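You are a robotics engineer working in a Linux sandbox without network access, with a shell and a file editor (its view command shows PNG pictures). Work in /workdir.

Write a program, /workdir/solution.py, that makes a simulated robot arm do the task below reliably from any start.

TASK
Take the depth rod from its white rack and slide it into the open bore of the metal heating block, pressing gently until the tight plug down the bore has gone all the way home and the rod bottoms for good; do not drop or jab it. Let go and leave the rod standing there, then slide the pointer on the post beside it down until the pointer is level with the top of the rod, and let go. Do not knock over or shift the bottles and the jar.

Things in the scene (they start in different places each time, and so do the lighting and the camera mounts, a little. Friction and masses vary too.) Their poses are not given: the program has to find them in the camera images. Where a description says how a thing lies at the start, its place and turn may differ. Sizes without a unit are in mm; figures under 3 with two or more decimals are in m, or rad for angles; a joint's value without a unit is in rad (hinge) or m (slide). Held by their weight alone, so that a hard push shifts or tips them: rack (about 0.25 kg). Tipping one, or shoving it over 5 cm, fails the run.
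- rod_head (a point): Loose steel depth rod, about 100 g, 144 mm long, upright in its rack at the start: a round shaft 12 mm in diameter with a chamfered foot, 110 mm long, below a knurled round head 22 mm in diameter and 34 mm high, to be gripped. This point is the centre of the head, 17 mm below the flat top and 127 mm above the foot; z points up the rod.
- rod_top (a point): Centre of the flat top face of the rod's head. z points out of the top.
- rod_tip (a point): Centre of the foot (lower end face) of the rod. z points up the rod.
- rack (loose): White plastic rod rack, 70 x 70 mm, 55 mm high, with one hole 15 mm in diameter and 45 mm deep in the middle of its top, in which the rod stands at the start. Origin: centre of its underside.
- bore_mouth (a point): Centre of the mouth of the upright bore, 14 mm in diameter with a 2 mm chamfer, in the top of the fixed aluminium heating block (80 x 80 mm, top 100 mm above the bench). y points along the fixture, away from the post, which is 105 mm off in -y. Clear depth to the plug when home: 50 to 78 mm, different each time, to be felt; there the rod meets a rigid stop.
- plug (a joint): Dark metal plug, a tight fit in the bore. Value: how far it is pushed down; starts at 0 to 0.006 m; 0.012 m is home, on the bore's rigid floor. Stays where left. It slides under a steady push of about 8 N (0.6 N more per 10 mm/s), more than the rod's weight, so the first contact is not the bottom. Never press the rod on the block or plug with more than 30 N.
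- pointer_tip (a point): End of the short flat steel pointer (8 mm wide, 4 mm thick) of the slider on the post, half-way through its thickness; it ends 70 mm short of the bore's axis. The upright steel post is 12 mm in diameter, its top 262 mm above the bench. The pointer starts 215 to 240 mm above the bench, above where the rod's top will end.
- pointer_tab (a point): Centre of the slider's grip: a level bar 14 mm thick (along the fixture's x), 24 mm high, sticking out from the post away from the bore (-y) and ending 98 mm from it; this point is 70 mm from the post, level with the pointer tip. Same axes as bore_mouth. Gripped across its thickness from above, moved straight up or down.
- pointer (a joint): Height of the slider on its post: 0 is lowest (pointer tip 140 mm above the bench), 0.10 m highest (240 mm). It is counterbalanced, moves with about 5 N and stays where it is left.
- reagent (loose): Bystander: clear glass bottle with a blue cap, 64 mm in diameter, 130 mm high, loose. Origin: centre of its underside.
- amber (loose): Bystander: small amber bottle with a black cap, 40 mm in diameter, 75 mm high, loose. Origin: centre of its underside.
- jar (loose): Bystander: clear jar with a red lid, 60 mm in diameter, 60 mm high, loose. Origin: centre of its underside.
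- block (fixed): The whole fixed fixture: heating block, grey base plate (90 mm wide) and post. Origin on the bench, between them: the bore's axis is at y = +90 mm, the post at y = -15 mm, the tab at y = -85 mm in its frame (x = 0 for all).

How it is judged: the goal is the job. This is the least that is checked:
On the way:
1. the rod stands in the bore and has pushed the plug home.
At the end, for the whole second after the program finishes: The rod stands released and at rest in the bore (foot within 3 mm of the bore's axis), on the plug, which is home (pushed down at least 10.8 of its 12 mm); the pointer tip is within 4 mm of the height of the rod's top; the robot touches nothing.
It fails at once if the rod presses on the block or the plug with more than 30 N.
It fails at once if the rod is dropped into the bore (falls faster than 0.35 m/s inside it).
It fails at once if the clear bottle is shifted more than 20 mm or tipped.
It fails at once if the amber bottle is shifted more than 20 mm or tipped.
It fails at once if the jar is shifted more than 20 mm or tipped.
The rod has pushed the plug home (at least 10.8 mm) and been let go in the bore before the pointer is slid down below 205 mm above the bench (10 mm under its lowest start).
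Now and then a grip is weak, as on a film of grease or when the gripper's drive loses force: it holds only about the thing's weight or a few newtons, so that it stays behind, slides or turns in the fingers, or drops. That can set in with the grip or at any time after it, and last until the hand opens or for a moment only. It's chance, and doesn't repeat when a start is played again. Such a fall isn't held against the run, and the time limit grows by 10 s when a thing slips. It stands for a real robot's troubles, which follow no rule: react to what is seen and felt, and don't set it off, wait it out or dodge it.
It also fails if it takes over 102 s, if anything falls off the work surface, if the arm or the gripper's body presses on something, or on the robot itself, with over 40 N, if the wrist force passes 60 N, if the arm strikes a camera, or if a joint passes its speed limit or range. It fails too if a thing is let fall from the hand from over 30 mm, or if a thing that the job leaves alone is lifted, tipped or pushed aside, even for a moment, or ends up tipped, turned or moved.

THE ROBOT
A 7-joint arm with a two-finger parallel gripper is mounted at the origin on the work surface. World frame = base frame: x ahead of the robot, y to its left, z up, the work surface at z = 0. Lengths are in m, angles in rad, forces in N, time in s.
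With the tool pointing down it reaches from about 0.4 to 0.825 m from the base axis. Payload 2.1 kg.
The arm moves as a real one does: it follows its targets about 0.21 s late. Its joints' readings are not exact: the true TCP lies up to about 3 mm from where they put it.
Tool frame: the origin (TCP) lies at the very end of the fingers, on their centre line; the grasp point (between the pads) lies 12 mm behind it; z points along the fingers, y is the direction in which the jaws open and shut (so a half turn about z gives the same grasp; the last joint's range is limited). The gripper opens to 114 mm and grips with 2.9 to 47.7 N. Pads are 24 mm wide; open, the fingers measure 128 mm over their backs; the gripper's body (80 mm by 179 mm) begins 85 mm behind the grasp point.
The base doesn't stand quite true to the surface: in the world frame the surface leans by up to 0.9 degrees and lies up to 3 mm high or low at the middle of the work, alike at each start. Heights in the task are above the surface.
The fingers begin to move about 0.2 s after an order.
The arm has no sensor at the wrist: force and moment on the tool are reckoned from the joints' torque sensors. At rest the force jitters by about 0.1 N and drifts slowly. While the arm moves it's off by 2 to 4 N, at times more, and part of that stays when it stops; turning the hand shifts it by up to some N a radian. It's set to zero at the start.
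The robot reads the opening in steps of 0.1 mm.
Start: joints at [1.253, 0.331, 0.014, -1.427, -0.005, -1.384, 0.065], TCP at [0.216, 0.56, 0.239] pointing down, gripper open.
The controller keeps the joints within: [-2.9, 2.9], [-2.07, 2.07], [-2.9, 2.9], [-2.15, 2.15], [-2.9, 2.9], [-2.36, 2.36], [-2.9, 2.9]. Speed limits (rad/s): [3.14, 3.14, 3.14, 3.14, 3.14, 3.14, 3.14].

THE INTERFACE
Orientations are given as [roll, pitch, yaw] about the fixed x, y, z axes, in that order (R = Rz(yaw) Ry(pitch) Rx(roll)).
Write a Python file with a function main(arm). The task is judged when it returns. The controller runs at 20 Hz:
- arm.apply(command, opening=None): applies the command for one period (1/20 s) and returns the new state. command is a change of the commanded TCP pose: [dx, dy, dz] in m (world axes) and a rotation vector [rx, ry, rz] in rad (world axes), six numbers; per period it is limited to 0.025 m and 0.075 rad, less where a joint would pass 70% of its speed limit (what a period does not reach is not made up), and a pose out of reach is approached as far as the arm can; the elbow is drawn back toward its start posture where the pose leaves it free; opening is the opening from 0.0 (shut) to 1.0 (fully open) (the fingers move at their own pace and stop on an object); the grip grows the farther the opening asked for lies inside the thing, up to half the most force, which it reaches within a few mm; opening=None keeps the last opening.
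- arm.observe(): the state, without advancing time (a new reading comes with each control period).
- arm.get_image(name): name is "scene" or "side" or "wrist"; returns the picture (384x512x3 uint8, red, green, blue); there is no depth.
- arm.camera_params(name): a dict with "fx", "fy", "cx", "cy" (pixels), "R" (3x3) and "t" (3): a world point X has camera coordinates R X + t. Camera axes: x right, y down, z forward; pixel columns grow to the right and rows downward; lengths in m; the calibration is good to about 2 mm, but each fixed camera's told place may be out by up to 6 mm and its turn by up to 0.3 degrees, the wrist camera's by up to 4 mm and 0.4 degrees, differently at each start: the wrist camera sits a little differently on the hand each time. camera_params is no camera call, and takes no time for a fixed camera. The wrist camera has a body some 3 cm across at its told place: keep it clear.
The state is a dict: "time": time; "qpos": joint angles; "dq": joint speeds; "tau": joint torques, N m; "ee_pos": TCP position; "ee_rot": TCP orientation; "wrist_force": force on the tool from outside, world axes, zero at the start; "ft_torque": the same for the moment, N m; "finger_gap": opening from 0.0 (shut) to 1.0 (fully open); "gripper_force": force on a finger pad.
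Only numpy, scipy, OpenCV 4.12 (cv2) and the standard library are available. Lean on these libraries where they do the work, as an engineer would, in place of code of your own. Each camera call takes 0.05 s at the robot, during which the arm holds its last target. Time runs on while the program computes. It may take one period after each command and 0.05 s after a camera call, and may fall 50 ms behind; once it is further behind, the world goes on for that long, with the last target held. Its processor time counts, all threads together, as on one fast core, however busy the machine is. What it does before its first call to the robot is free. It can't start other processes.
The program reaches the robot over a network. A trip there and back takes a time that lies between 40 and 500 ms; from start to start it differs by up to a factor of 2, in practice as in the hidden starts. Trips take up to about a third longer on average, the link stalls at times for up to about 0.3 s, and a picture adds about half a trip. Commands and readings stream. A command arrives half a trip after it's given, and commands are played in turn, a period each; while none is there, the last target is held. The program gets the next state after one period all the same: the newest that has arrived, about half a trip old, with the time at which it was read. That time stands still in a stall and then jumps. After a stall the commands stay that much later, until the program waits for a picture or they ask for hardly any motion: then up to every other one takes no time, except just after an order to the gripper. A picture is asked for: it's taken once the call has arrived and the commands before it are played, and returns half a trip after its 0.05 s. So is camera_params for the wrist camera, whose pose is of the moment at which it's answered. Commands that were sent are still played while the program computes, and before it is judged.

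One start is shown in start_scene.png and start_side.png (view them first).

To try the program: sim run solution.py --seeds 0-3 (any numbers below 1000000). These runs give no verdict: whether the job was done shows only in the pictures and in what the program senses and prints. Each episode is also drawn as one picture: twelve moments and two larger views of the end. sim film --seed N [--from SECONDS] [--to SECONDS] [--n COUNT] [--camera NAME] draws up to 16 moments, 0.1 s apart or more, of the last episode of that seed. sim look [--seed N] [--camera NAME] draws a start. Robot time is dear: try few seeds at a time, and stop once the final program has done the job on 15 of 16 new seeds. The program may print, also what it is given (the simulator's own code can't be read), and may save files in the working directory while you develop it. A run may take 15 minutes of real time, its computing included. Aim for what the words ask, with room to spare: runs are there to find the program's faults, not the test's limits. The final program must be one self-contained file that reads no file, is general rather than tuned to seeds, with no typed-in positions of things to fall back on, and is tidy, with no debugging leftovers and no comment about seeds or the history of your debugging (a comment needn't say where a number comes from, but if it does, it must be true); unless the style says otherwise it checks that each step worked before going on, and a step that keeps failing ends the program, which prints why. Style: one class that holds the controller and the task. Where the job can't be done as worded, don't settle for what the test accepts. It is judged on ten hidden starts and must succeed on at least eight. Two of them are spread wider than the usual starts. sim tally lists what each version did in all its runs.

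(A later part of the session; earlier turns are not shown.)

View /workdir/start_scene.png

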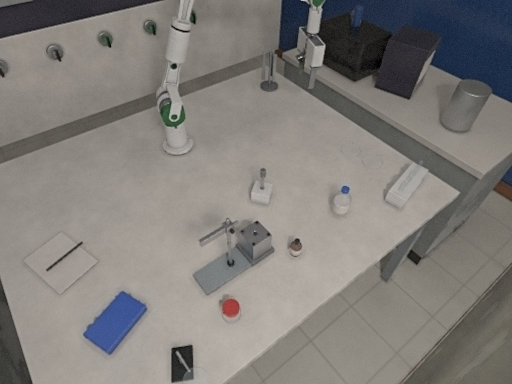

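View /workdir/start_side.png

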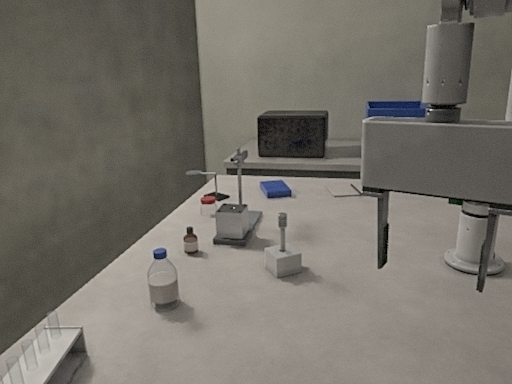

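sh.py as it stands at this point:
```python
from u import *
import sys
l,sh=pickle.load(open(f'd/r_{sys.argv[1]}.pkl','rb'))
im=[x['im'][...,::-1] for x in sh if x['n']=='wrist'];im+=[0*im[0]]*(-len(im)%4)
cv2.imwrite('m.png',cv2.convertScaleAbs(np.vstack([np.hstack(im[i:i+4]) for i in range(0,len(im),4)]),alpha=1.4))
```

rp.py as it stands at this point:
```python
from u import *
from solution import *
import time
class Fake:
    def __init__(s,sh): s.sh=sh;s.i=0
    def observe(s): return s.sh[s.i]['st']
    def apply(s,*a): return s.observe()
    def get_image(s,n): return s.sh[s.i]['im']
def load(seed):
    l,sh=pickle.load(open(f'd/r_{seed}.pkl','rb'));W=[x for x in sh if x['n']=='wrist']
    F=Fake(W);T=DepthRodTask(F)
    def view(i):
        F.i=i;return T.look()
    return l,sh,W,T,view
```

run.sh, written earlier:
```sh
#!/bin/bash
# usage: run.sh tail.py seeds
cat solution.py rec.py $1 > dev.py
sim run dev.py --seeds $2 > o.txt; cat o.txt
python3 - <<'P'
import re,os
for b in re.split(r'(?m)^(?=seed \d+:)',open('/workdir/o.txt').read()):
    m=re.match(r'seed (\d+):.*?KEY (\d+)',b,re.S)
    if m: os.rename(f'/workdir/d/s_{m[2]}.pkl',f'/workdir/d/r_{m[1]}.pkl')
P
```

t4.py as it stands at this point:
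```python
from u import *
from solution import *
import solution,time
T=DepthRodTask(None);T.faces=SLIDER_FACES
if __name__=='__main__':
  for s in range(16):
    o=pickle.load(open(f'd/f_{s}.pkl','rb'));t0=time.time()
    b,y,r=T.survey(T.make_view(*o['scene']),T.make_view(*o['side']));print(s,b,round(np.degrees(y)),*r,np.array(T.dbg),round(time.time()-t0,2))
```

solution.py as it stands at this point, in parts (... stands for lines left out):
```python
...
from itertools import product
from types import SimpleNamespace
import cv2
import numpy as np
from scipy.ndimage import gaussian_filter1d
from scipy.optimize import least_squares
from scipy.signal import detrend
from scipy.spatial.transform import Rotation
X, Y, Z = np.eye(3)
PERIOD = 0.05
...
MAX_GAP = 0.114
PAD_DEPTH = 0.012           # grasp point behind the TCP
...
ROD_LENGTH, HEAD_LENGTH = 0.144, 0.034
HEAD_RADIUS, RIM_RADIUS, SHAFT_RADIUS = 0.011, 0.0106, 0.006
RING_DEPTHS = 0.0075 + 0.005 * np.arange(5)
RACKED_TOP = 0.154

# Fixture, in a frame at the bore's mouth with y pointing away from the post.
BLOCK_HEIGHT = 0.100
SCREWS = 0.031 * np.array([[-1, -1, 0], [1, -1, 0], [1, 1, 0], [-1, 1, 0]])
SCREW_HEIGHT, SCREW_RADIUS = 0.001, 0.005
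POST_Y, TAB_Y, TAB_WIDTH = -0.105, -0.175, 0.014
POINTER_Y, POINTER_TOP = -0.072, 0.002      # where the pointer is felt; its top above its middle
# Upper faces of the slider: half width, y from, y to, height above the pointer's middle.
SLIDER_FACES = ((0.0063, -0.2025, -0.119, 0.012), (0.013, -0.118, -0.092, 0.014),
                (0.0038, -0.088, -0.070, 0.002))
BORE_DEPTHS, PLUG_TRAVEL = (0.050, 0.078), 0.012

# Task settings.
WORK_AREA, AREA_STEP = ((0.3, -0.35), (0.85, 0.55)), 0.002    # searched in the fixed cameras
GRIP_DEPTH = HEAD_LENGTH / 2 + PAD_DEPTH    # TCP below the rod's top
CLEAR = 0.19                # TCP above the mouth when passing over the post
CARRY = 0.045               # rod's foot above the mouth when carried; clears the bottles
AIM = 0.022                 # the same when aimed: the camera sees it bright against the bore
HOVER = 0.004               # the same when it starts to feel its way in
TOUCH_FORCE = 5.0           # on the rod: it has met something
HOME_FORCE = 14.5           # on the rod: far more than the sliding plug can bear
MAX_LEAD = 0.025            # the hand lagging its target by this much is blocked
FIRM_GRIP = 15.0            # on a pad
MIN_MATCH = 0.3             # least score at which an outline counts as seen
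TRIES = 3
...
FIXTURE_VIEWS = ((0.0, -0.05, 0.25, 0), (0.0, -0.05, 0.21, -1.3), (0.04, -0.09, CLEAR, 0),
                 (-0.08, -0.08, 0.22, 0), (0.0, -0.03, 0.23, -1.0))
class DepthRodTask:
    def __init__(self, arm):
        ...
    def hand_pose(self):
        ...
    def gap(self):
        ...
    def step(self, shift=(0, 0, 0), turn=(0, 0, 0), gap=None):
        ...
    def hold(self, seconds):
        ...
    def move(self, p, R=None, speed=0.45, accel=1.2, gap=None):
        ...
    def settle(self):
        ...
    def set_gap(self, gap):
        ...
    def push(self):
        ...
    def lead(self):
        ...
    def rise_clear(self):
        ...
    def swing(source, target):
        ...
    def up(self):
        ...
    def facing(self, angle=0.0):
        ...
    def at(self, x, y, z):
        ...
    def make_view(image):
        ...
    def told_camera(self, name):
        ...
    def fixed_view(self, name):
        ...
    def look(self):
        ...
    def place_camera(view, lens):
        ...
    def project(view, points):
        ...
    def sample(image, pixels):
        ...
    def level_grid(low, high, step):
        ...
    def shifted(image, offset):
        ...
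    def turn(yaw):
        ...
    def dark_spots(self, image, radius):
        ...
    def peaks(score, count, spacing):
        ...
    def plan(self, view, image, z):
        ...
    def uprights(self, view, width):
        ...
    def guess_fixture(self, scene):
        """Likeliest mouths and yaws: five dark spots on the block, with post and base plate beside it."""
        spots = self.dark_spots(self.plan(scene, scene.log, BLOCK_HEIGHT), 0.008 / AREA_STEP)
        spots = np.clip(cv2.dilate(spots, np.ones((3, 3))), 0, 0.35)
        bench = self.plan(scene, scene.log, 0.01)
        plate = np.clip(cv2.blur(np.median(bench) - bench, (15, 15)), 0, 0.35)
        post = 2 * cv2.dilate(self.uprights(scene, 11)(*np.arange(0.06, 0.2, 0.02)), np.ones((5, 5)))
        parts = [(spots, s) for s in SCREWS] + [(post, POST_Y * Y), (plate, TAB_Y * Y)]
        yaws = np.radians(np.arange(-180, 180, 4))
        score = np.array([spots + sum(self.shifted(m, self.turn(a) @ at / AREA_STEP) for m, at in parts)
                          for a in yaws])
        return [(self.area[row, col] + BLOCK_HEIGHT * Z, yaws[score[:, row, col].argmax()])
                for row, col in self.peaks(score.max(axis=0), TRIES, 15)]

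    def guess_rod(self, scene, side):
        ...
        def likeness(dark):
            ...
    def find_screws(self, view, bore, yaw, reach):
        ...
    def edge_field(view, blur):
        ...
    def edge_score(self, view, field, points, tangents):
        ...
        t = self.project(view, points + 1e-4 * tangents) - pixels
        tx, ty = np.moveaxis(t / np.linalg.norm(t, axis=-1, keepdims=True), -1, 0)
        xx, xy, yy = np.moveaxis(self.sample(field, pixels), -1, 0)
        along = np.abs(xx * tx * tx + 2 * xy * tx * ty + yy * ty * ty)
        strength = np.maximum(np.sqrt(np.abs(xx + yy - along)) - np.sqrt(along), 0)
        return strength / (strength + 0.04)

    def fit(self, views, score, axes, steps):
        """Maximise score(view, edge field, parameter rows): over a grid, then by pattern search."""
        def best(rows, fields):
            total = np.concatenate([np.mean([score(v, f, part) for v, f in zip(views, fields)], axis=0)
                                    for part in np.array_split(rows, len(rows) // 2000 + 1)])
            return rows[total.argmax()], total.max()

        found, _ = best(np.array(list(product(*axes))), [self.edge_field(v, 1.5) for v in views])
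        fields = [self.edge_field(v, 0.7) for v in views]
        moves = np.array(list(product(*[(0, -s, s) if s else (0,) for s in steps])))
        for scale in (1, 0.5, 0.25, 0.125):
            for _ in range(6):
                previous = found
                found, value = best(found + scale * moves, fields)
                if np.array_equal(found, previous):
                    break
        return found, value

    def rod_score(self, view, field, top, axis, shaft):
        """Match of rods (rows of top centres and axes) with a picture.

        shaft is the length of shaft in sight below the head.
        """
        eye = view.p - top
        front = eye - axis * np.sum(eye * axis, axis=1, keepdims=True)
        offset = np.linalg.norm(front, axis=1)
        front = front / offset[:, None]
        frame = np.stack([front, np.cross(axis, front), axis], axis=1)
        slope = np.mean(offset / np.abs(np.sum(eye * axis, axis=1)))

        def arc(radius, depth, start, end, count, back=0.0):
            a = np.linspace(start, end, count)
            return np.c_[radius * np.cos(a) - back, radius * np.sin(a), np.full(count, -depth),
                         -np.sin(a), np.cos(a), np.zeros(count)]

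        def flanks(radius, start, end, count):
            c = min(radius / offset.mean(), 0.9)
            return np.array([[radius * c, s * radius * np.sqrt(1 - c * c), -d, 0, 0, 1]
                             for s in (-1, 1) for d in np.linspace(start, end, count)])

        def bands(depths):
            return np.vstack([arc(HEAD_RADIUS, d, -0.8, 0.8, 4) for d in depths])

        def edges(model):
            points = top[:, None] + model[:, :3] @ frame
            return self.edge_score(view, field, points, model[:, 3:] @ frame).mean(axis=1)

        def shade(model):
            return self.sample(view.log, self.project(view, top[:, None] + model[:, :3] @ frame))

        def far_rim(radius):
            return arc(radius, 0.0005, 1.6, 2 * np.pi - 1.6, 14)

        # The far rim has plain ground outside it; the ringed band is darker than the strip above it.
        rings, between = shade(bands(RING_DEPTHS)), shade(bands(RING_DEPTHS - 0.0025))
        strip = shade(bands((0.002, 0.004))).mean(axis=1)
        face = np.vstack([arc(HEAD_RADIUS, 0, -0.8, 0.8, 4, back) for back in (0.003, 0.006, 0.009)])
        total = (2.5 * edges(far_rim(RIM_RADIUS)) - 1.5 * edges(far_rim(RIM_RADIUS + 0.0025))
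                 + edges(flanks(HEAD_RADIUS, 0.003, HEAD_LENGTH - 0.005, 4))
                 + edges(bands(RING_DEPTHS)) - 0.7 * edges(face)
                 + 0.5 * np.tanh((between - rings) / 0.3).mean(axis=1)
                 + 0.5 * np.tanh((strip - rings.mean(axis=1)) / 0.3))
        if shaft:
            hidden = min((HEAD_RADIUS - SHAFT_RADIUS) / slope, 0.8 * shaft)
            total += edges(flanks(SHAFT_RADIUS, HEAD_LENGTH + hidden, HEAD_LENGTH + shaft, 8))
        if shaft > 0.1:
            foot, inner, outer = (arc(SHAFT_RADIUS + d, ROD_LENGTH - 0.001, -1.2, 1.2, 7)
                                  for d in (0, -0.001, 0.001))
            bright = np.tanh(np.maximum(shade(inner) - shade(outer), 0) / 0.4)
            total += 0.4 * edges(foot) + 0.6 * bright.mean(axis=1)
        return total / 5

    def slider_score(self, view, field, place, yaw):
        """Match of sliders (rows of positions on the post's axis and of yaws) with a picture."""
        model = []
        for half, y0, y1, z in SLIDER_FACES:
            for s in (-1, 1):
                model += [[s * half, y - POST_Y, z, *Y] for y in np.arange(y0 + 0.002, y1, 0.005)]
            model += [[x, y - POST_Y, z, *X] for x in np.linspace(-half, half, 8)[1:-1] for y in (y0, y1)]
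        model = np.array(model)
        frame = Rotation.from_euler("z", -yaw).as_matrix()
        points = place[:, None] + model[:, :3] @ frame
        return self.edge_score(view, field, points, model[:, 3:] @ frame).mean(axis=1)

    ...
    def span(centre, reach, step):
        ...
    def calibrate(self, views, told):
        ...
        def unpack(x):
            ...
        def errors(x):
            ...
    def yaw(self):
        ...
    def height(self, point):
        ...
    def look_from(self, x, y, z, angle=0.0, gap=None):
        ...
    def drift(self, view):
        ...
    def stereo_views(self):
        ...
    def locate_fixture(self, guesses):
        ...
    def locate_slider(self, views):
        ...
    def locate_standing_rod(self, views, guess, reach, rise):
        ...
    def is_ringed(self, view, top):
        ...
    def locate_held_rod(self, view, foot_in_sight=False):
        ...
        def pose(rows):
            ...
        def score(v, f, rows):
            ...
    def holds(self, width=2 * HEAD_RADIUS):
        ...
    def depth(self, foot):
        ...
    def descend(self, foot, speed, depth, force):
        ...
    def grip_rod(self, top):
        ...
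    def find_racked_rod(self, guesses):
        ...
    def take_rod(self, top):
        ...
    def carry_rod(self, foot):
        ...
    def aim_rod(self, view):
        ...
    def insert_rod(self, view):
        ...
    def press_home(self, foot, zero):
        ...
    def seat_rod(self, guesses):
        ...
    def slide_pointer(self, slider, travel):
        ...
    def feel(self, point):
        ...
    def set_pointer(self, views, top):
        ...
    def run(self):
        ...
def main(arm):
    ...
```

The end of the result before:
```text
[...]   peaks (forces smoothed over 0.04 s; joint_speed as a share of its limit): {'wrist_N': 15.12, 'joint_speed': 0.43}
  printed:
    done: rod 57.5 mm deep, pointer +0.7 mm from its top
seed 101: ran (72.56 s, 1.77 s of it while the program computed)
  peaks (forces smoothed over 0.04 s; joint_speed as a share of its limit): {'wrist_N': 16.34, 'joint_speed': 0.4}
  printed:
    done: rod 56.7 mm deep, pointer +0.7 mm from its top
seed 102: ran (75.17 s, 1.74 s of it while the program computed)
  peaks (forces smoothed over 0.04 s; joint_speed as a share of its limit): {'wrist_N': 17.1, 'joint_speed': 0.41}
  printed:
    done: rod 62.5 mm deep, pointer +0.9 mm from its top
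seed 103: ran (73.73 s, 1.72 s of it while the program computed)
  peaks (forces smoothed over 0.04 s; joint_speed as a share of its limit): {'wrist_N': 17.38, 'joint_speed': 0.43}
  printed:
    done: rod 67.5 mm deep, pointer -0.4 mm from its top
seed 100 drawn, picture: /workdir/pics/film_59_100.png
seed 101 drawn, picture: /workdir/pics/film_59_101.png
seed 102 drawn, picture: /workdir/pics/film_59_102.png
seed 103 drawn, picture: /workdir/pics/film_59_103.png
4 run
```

```bash
cd /workdir; sim run solution.py --seeds 104-107; sim run solution.py --seeds 108-111
```

View /workdir/pics/film_59_102.png

```text
seed 104: ran (74.49 s, 1.64 s of it while the program computed)
  peaks (forces smoothed over 0.04 s; joint_speed as a share of its limit): {'wrist_N': 14.35, 'joint_speed': 0.41}
  printed:
    done: rod 65.0 mm deep, pointer +0.6 mm from its top
seed 105: ran (73.8 s, 1.64 s of it while the program computed)
  peaks (forces smoothed over 0.04 s; joint_speed as a share of its limit): {'wrist_N': 16.61, 'joint_speed': 0.42}
  printed:
    done: rod 59.7 mm deep, pointer -0.6 mm from its top
seed 106: ran (89.78 s, 1.79 s of it while the program computed)
  peaks (forces smoothed over 0.04 s; joint_speed as a share of its limit): {'wrist_N': 17.44, 'joint_speed': 0.41}
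  printed:
    the rod did not come along; gripping again
    done: rod 59.8 mm deep, pointer +0.1 mm from its top
seed 107: ran (15.36 s, 0.78 s of it while the program computed)
  peaks (forces smoothed over 0.04 s; joint_speed as a share of its limit): {'wrist_N': 2.14, 'joint_speed': 0.41}
  printed:
    stopped: the slider cannot be made out
seed 104 drawn, picture: /workdir/pics/film_63_104.png
seed 105 drawn, picture: /workdir/pics/film_63_105.png
seed 106 drawn, picture: /workdir/pics/film_63_106.png
seed 107 drawn, picture: /workdir/pics/film_63_107.png
4 run
seed 108: ran (72.34 s, 1.68 s of it while the program computed)
  peaks (forces smoothed over 0.04 s; joint_speed as a share of its limit): {'wrist_N': 15.93, 'joint_speed': 0.42}
  printed:
    done: rod 61.7 mm deep, pointer +0.4 mm from its top
seed 109: ran (78.16 s, 1.69 s of it while the program computed)
  peaks (forces smoothed over 0.04 s; joint_speed as a share of its limit): {'wrist_N': 15.68, 'joint_speed': 0.4}
  printed:
    done: rod 64.8 mm deep, pointer -0.0 mm from its top
seed 110: ran (77.36 s, 1.68 s of it while the program computed)
  peaks (forces smoothed over 0.04 s; joint_speed as a share of its limit): {'wrist_N': 16.35, 'joint_speed': 0.41}
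  printed:
    done: rod 62.0 mm deep, pointer -0.3 mm from its top
seed 111: ran (72.78 s, 1.65 s of it while the program computed)
  peaks (forces smoothed over 0.04 s; joint_speed as a share of its limit): {'wrist_N': 16.63, 'joint_speed': 0.43}
  printed:
    done: rod 54.5 mm deep, pointer -0.3 mm from its top
seed 108 drawn, picture: /workdir/pics/film_67_108.png
seed 109 drawn, picture: /workdir/pics/film_67_109.png
seed 110 drawn, picture: /workdir/pics/film_67_110.png
seed 111 drawn, picture: /workdir/pics/film_67_111.png
4 run
```

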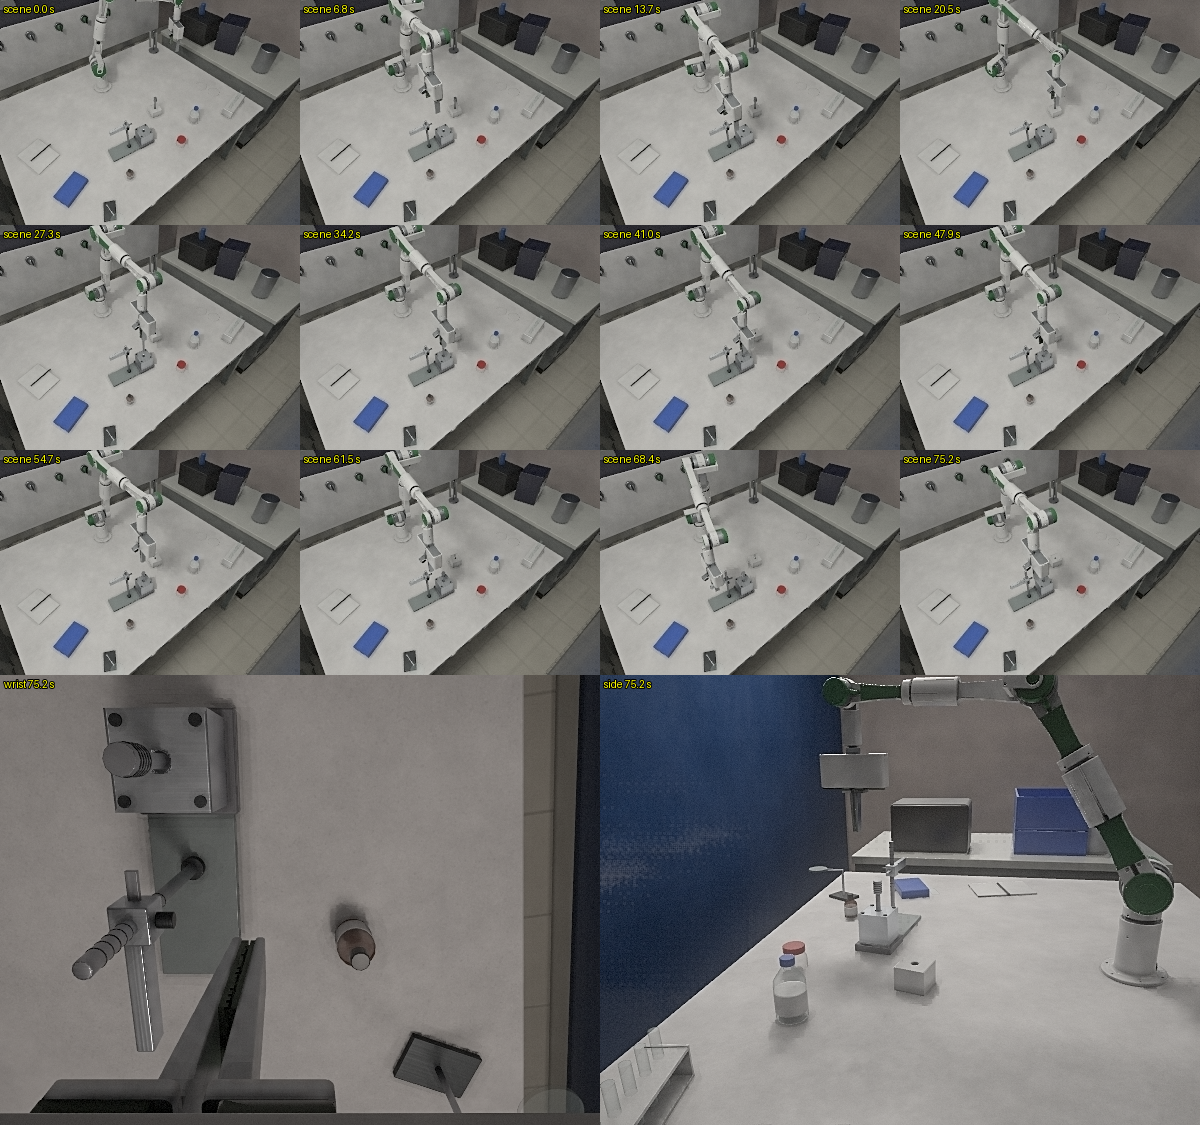

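View /workdir/pics/film_63_107.png

```bash
cd /workdir; ./run.sh tail.py 107; python3 sh.py 107
```

View /workdir/m.png

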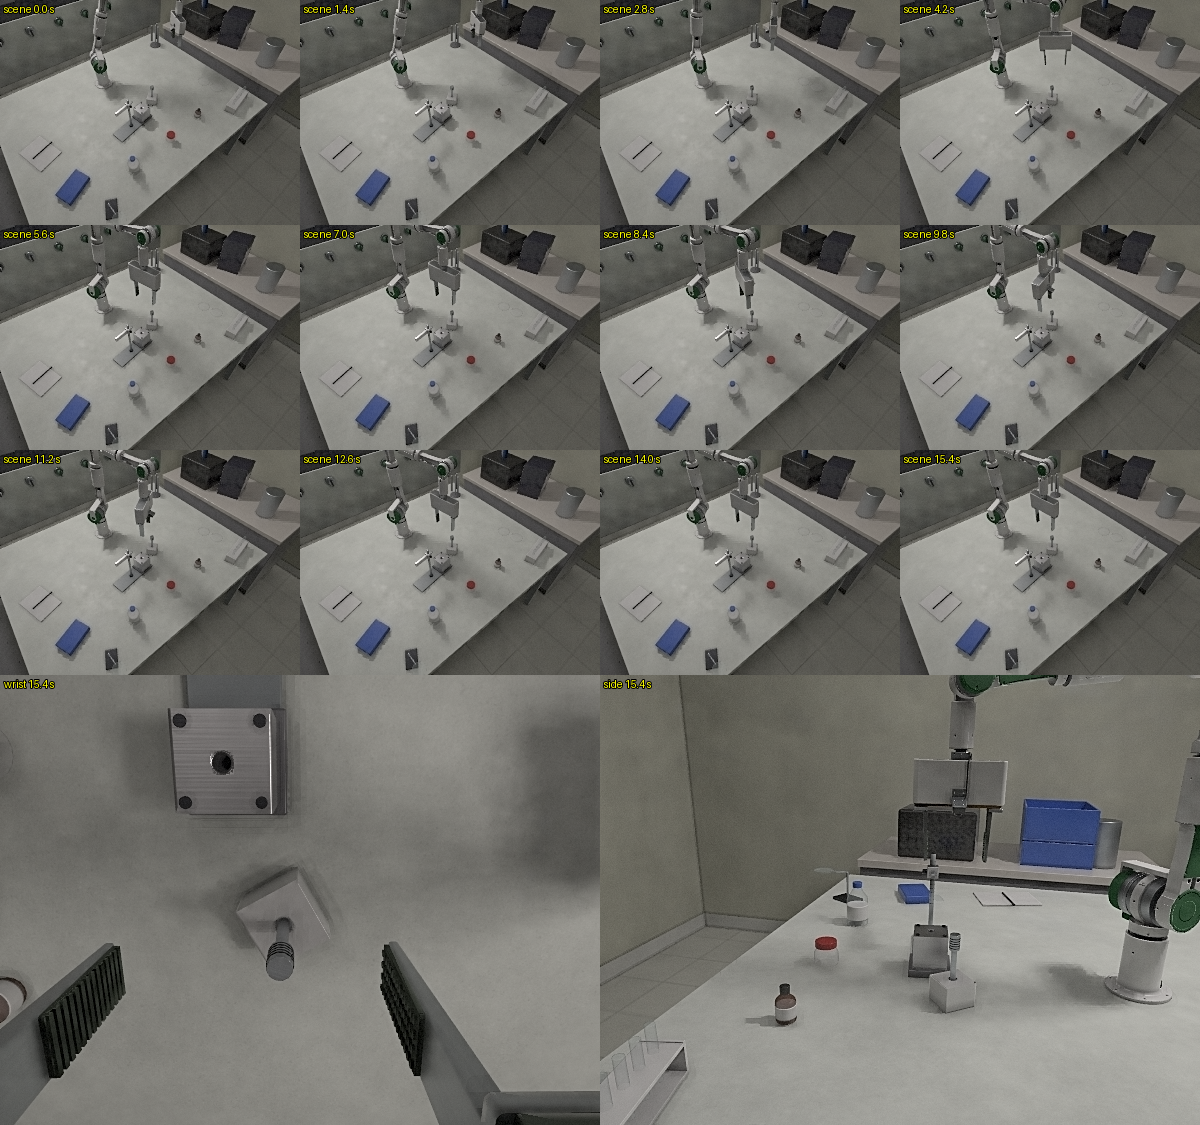

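```text
seed 107: ran (14.89 s, 0.77 s of it while the program computed)
  peaks (forces smoothed over 0.04 s; joint_speed as a share of its limit): {'wrist_N': 2.11, 'joint_speed': 0.41}
  printed:
    slider 0.08 [ 0.0067 -0.0988  0.0802] 0.022
    stopped the slider cannot be made out
    KEY 159592109
seed 107 drawn, picture: /workdir/pics/film_68_107.png
1 run
```

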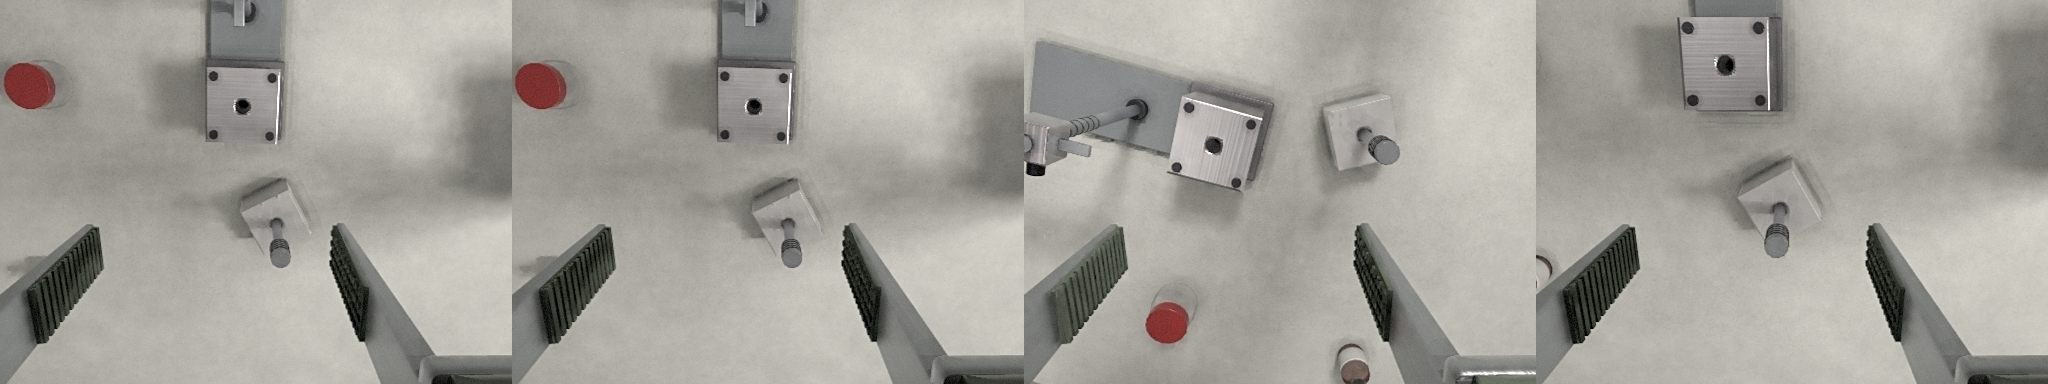

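```bash
cd /workdir; python3 - <<'E'
s=open('src.py').read()
def rep(a,b):
    global s
    assert s.count(a)==1,a
    s=s.replace(a,b)
rep('''        return [(self.area[row, col] + BLOCK_HEIGHT * Z, yaws[score[:, row, col].argmax()])
                for row, col in self.peaks(score.max(axis=0), TRIES, 15)]
''','''        for row, col in self.peaks(score.max(axis=0), TRIES, 15):
            place = self.area[row, col]
            yield place + BLOCK_HEIGHT * Z, self.plate_yaw(scene, place, yaws[score[:, row, col].argmax()])

    def plate_yaw(self, scene, place, yaw):
        """The block looks alike after a quarter turn; the base plate's outline tells which one is right."""
        half, end, top = PLATE
        model = np.array([[s * half, y, top, *Y] for s in (-1, 1) for y in np.linspace(end, -0.07, 16)]
                         + [[x, end, top, *X] for x in np.linspace(-half, half, 8)])
        found, _ = self.fit(
            [scene], lambda v, f, rows: self.outline_score(v, f, model, rows[:, :3], rows[:, 3]),
            [self.span(place[0], 0.006, 0.003), self.span(place[1], 0.006, 0.003), [0],
             np.add.outer(np.arange(4) * np.pi / 2, self.span(yaw, 0.12, 0.02)).ravel()],
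            [0.002, 0.002, 0, 0.01])
        print("plate", np.degrees([yaw, found[3]]).round(), round(_,2)) #DBG
        return found[3]
''')
rep('''        model = np.array(model)
        frame = Rotation.from_euler("z", -yaw).as_matrix()
        points = place[:, None] + model[:, :3] @ frame
        return self.edge_score(view, field, points, model[:, 3:] @ frame).mean(axis=1)
''','''        return self.outline_score(view, field, np.array(model), place, yaw)
''')
rep('''    def fit(self''','''    def outline_score(self, view, field, model, place, yaw):
        """Match of a level outline (rows of point and tangent) at each of some places and yaws."""
        frame = Rotation.from_euler("z", -yaw).as_matrix()
        points = place[:, None] + model[:, :3] @ frame
        return self.edge_score(view, field, points, model[:, 3:] @ frame).mean(axis=1)

    def fit(self''')
rep("POINTER_Y, POINTER_TOP =","PLATE = 0.045, -0.235, 0.01                 # base plate: half width, y of its end, top above the bench\nPOINTER_Y, POINTER_TOP =")
rep('''        if shaft:
            hidden = min((HEAD_RADIUS - SHAFT_RADIUS) / slope, 0.8 * shaft)
            total += edges(flanks(SHAFT_RADIUS, HEAD_LENGTH + hidden, HEAD_LENGTH + shaft, 8))
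        if shaft > 0.1:
''','''        hidden = min((HEAD_RADIUS - SHAFT_RADIUS) / slope, 0.8 * shaft)
        total += edges(flanks(SHAFT_RADIUS, HEAD_LENGTH + hidden, HEAD_LENGTH + shaft, 8))
        if shaft == ROD_LENGTH - HEAD_LENGTH:
''')
open('src.py','w').write(s)
E
grep -v '#DBG' src.py > solution.py
cat > t15.py <<'E'
from rp import *
import solution
l,sh,W,T,view=load(107)
D=[(s,pickle.load(open(f'd/f_{s}.pkl','rb'))['scene']) for s in range(16)]+[(107,(sh[0]['im'],sh[0]['cam']))]
for s,o in D:
    class A:
      def observe(x): return W[0]['st']
      def get_image(x,n): return o[0]
      def camera_params(x,n): return o[1]
    T=DepthRodTask(A());sc=T.fixed_view('scene');b,y=next(T.guess_fixture(sc));r=[]
    def fit(views,score,axes,steps):
      for k in range(4): r.append(DepthRodTask.fit(T,views,score,axes[:3]+[axes[3].reshape(4,-1)[k]],steps)[1])
      return np.zeros(4),0
    T.fit=fit;T.plate_yaw(sc,b*[1,1,0],y);del T.fit
    e=[]
    for end in np.arange(-.26,-.2,.005):
      m=np.array([[x,end,.01,*X] for x in np.linspace(-.04,.04,8)]);e.append(T.outline_score(sc,T.edge_field(sc,.7),m,(b*[1,1,0])[None],np.array([y]))[0])
    print(s,b,round((np.degrees(y)+180)%360-180,1),np.round(r,2),round(-.26+.005*np.argmax(e),3))
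E
python3 t15.py; sim film --seed 106 --from 14 --to 40 --n 16 --camera wrist
```

```text
0 [0.59 0.06 0.1 ] -18.6 [0.58 0.14 0.13 0.22] -0.24
1 [0.422 0.048 0.1  ] 16.7 [0.67 0.04 0.08 0.08] -0.235
2 [ 0.56  -0.006  0.1  ] -16.8 [0.65 0.07 0.09 0.21] -0.24
3 [0.462 0.016 0.1  ] 3.2 [0.57 0.11 0.12 0.13] -0.24
4 [0.62  0.036 0.1  ] -17.7 [0.6  0.11 0.11 0.19] -0.24
5 [0.558 0.1   0.1  ] -8.2 [0.68 0.15 0.06 0.23] -0.235
6 [0.518 0.07  0.1  ] -3.8 [0.6  0.15 0.14 0.17] -0.235
7 [0.668 0.076 0.1  ] -11.7 [0.58 0.13 0.09 0.23] -0.24
8 [0.502 0.036 0.1  ] 11.0 [0.62 0.11 0.17 0.09] -0.235
9 [0.482 0.082 0.1  ] 11.7 [0.63 0.13 0.14 0.09] -0.24
10 [ 0.566 -0.066  0.1  ] -14.6 [0.57 0.16 0.06 0.23] -0.235
11 [ 0.588 -0.086  0.1  ] -20.7 [0.64 0.06 0.04 0.15] -0.235
12 [0.584 0.02  0.1  ] -13.4 [0.57 0.08 0.07 0.19] -0.235
13 [ 0.664 -0.006  0.1  ] -11.1 [0.64 0.06 0.09 0.13] -0.24
14 [0.528 0.04  0.1  ] 14.6 [0.64 0.09 0.03 0.08] -0.235
15 [ 0.548 -0.046  0.1  ] -18.9 [0.68 0.08 0.05 0.1 ] -0.23
107 [0.476 0.024 0.1  ] 9.1 [0.59 0.18 0.09 0.22] -0.235
picture: /workdir/pics/part_0_106.png
```

View /workdir/pics/part_0_106.png

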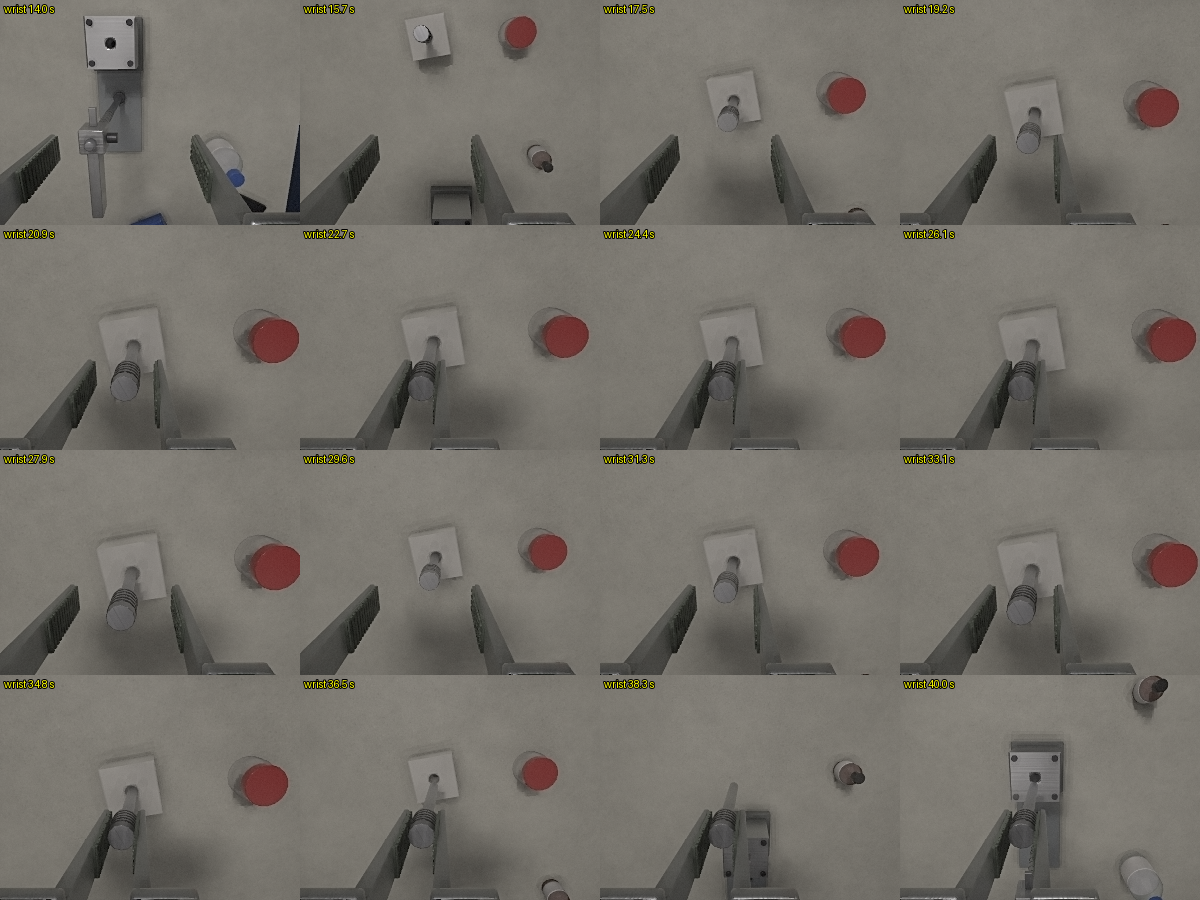

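```bash
cd /workdir; sim run solution.py --seeds 107 | grep -v drawn; sim run solution.py --seeds 200-203 | grep -v drawn;  sim run solution.py --seeds 204-207 | grep -v drawn
```

```text
seed 107: ran (71.83 s, 1.68 s of it while the program computed)
  peaks (forces smoothed over 0.04 s; joint_speed as a share of its limit): {'wrist_N': 18.01, 'joint_speed': 0.43}
  printed:
    done: rod 55.3 mm deep, pointer -0.9 mm from its top
1 run
seed 200: ran (74.74 s, 1.75 s of it while the program computed)
  peaks (forces smoothed over 0.04 s; joint_speed as a share of its limit): {'wrist_N': 15.3, 'joint_speed': 0.42}
  printed:
    done: rod 58.2 mm deep, pointer -0.0 mm from its top
seed 201: ran (72.87 s, 1.7 s of it while the program computed)
  peaks (forces smoothed over 0.04 s; joint_speed as a share of its limit): {'wrist_N': 17.07, 'joint_speed': 0.4}
  printed:
    done: rod 53.3 mm deep, pointer +0.1 mm from its top
seed 202: ran (73.81 s, 1.72 s of it while the program computed)
  peaks (forces smoothed over 0.04 s; joint_speed as a share of its limit): {'wrist_N': 17.39, 'joint_speed': 0.41}
  printed:
    done: rod 63.5 mm deep, pointer +0.1 mm from its top
seed 203: ran (75.34 s, 1.72 s of it while the program computed)
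  peaks (forces smoothed over 0.04 s; joint_speed as a share of its limit): {'wrist_N': 16.32, 'joint_speed': 0.41}
  printed:
    done: rod 67.5 mm deep, pointer +0.9 mm from its top
4 run
seed 204: ran (74.88 s, 1.8 s of it while the program computed)
  peaks (forces smoothed over 0.04 s; joint_speed as a share of its limit): {'wrist_N': 16.69, 'joint_speed': 0.41}
  printed:
    done: rod 55.8 mm deep, pointer +0.4 mm from its top
seed 205: ran (76.57 s, 1.78 s of it while the program computed)
  peaks (forces smoothed over 0.04 s; joint_speed as a share of its limit): {'wrist_N': 16.18, 'joint_speed': 0.41}
  printed:
    done: rod 50.8 mm deep, pointer -0.6 mm from its top
seed 206: ran (69.63 s, 1.65 s of it while the program computed)
  peaks (forces smoothed over 0.04 s; joint_speed as a share of its limit): {'wrist_N': 14.08, 'joint_speed': 0.42}
  printed:
    done: rod 53.7 mm deep, pointer -1.6 mm from its top
seed 207: ran (77.97 s, 1.76 s of it while the program computed)
  peaks (forces smoothed over 0.04 s; joint_speed as a share of its limit): {'wrist_N': 15.52, 'joint_speed': 0.4}
  printed:
    done: rod 66.0 mm deep, pointer +1.4 mm from its top
4 run
```

```bash
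cd /workdir; sim run solution.py --seeds 208-211 | grep -v drawn;  sim run solution.py --seeds 212-215 | grep -v drawn
python3 -c "
import cv2,glob,numpy as np
T=[]
for s in range(200,216):
    I=cv2.imread(glob.glob(f'pics/film_*_{s}.png')[0]);a=np.hstack([I[0:225,0:300],I[450:675,900:1200]])[60:215];b=np.hstack([I[690:1090,40:340],I[740:1080,720:1020].repeat(1,0)[np.minimum(np.arange(400),339)]])
    t=np.vstack([a,b[:360]]);cv2.putText(t,str(s),(5,25),0,.8,(0,255,255),2);T.append(t)
cv2.imwrite('m.png',np.vstack([np.hstack(T[i:i+4]) for i in range(0,16,4)]))"
```

View /workdir/m.png

```text
seed 208: ran (76.03 s, 1.67 s of it while the program computed)
  peaks (forces smoothed over 0.04 s; joint_speed as a share of its limit): {'wrist_N': 16.57, 'joint_speed': 0.41}
  printed:
    done: rod 54.2 mm deep, pointer -1.0 mm from its top
seed 209: ran (75.91 s, 1.64 s of it while the program computed)
  peaks (forces smoothed over 0.04 s; joint_speed as a share of its limit): {'wrist_N': 16.12, 'joint_speed': 0.41}
  printed:
    done: rod 59.2 mm deep, pointer +0.7 mm from its top
seed 210: ran (70.32 s, 1.67 s of it while the program computed)
  peaks (forces smoothed over 0.04 s; joint_speed as a share of its limit): {'wrist_N': 15.76, 'joint_speed': 0.41}
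  printed:
    done: rod 55.3 mm deep, pointer +0.0 mm from its top
seed 211: ran (73.48 s, 1.75 s of it while the program computed)
  peaks (forces smoothed over 0.04 s; joint_speed as a share of its limit): {'wrist_N': 15.55, 'joint_speed': 0.42}
  printed:
    done: rod 56.5 mm deep, pointer -0.2 mm from its top
4 run
seed 212: ran (81.59 s, 1.82 s of it while the program computed)
  peaks (forces smoothed over 0.04 s; joint_speed as a share of its limit): {'wrist_N': 17.05, 'joint_speed': 0.44}
  printed:
    done: rod 69.5 mm deep, pointer -0.5 mm from its top
seed 213: ran (78.13 s, 1.68 s of it while the program computed)
  peaks (forces smoothed over 0.04 s; joint_speed as a share of its limit): {'wrist_N': 15.67, 'joint_speed': 0.42}
  printed:
    done: rod 71.5 mm deep, pointer -0.3 mm from its top
seed 214: ran (78.43 s, 1.75 s of it while the program computed)
  peaks (forces smoothed over 0.04 s; joint_speed as a share of its limit): {'wrist_N': 16.8, 'joint_speed': 0.46}
  printed:
    done: rod 70.5 mm deep, pointer -1.3 mm from its top
seed 215: ran (81.21 s, 1.77 s of it while the program computed)
  peaks (forces smoothed over 0.04 s; joint_speed as a share of its limit): {'wrist_N': 16.18, 'joint_speed': 0.44}
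  printed:
    done: rod 71.5 mm deep, pointer -0.4 mm from its top
4 run
```

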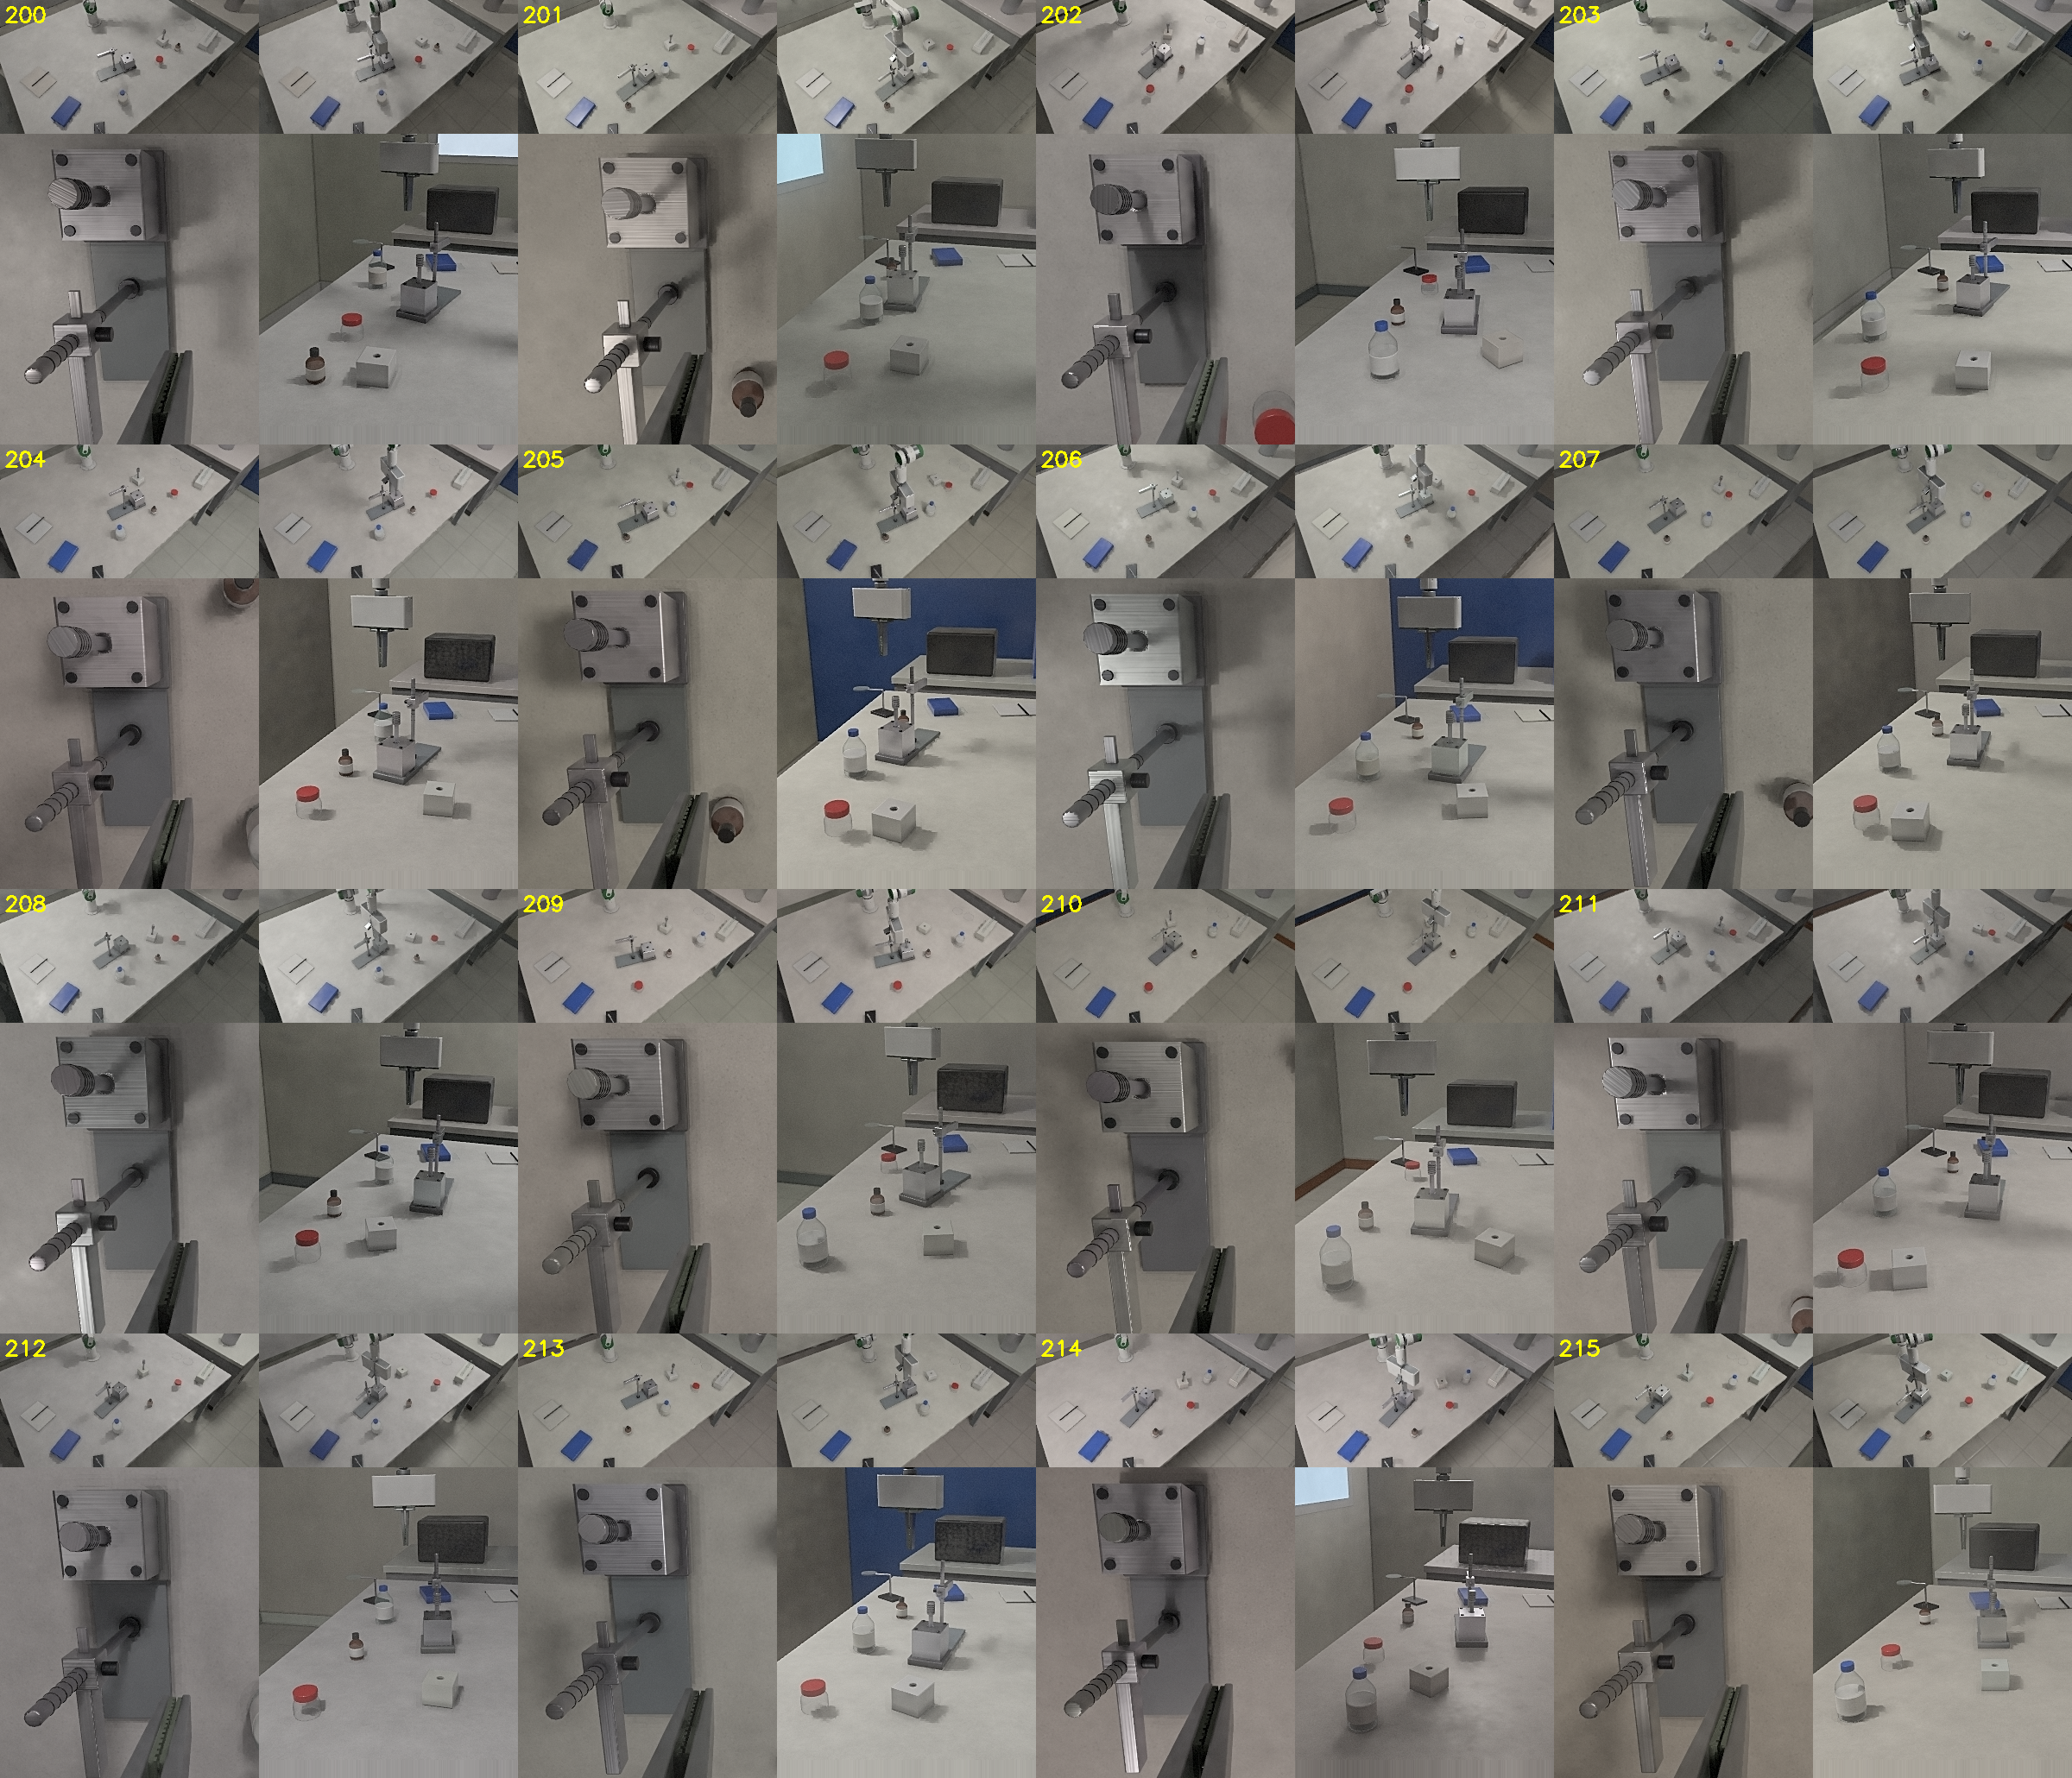

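```bash
cd /workdir; grep -nE 'DBG|dbg|seed|open\(|pickle' solution.py; grep -n 'print(' solution.py; wc -l solution.py; python3 -m py_compile solution.py; sim tally | tail -25
```

```text
611:            print("the rod did not come along; gripping again")
655:            print("the rod caught on the mouth; aiming again")
692:                    print("the rod has dropped; looking for it")
707:            print("the rod has not bottomed; gripping again")
768:            print(f"the pointer is {error * 1e3:+.1f} mm off; gripping again")
776:        print(f"done: rod {(ROD_LENGTH - self.height(top)) * 1e3:.1f} mm deep, "
784:        print(f"stopped: {reason}")
784 solution.py
versions 1-1: 1 runs
version 2, p1.py: 2 runs, on seeds 0,7; peak wrist force 2 N, highest fall 0 mm, largest shift of a thing to be left alone 0 mm
version 3, p0.py: 20 runs, on seeds 0-19; peak wrist force 0 N, highest fall 0 mm, largest shift of a thing to be left alone 0 mm
version 4, p0.py: 16 runs, on seeds 0-15; peak wrist force 0 N, highest fall 0 mm, largest shift of a thing to be left alone 0 mm
version 5, dev.py: 1 runs, on seeds 1; peak wrist force 18 N, highest fall 0 mm, largest shift of a thing to be left alone 0 mm
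version 6, dev.py: 3 runs, on seeds 2-4; peak wrist force 18 N, highest fall 11 mm, largest shift of a thing to be left alone 7 mm
version 7, dev.py: 4 runs, on seeds 4-7; peak wrist force 18 N, highest fall 0 mm, largest shift of a thing to be left alone 2 mm
version 8, dev.py: 4 runs, on seeds 8-11; peak wrist force 18 N, highest fall 0 mm, largest shift of a thing to be left alone 0 mm
version 9, dev.py: 2 runs, on seeds 12,15; peak wrist force 18 N, highest fall 0 mm, largest shift of a thing to be left alone 4 mm
version 10, dev.py: 2 runs, on seeds 13,15; peak wrist force 17 N, highest fall 14 mm, largest shift of a thing to be left alone 0 mm
version 11, solution.py: 12 runs, on seeds 100-111; peak wrist force 17 N, highest fall 0 mm, largest shift of a thing to be left alone 4 mm
version 12, dev.py: 1 runs, on seeds 107; peak wrist force 2 N, highest fall 0 mm, largest shift of a thing to be left alone 0 mm
version 13, solution.py as it stands: 17 runs, on seeds 107,200-215; peak wrist force 18 N, highest fall 0 mm, largest shift of a thing to be left alone 0 mm
```

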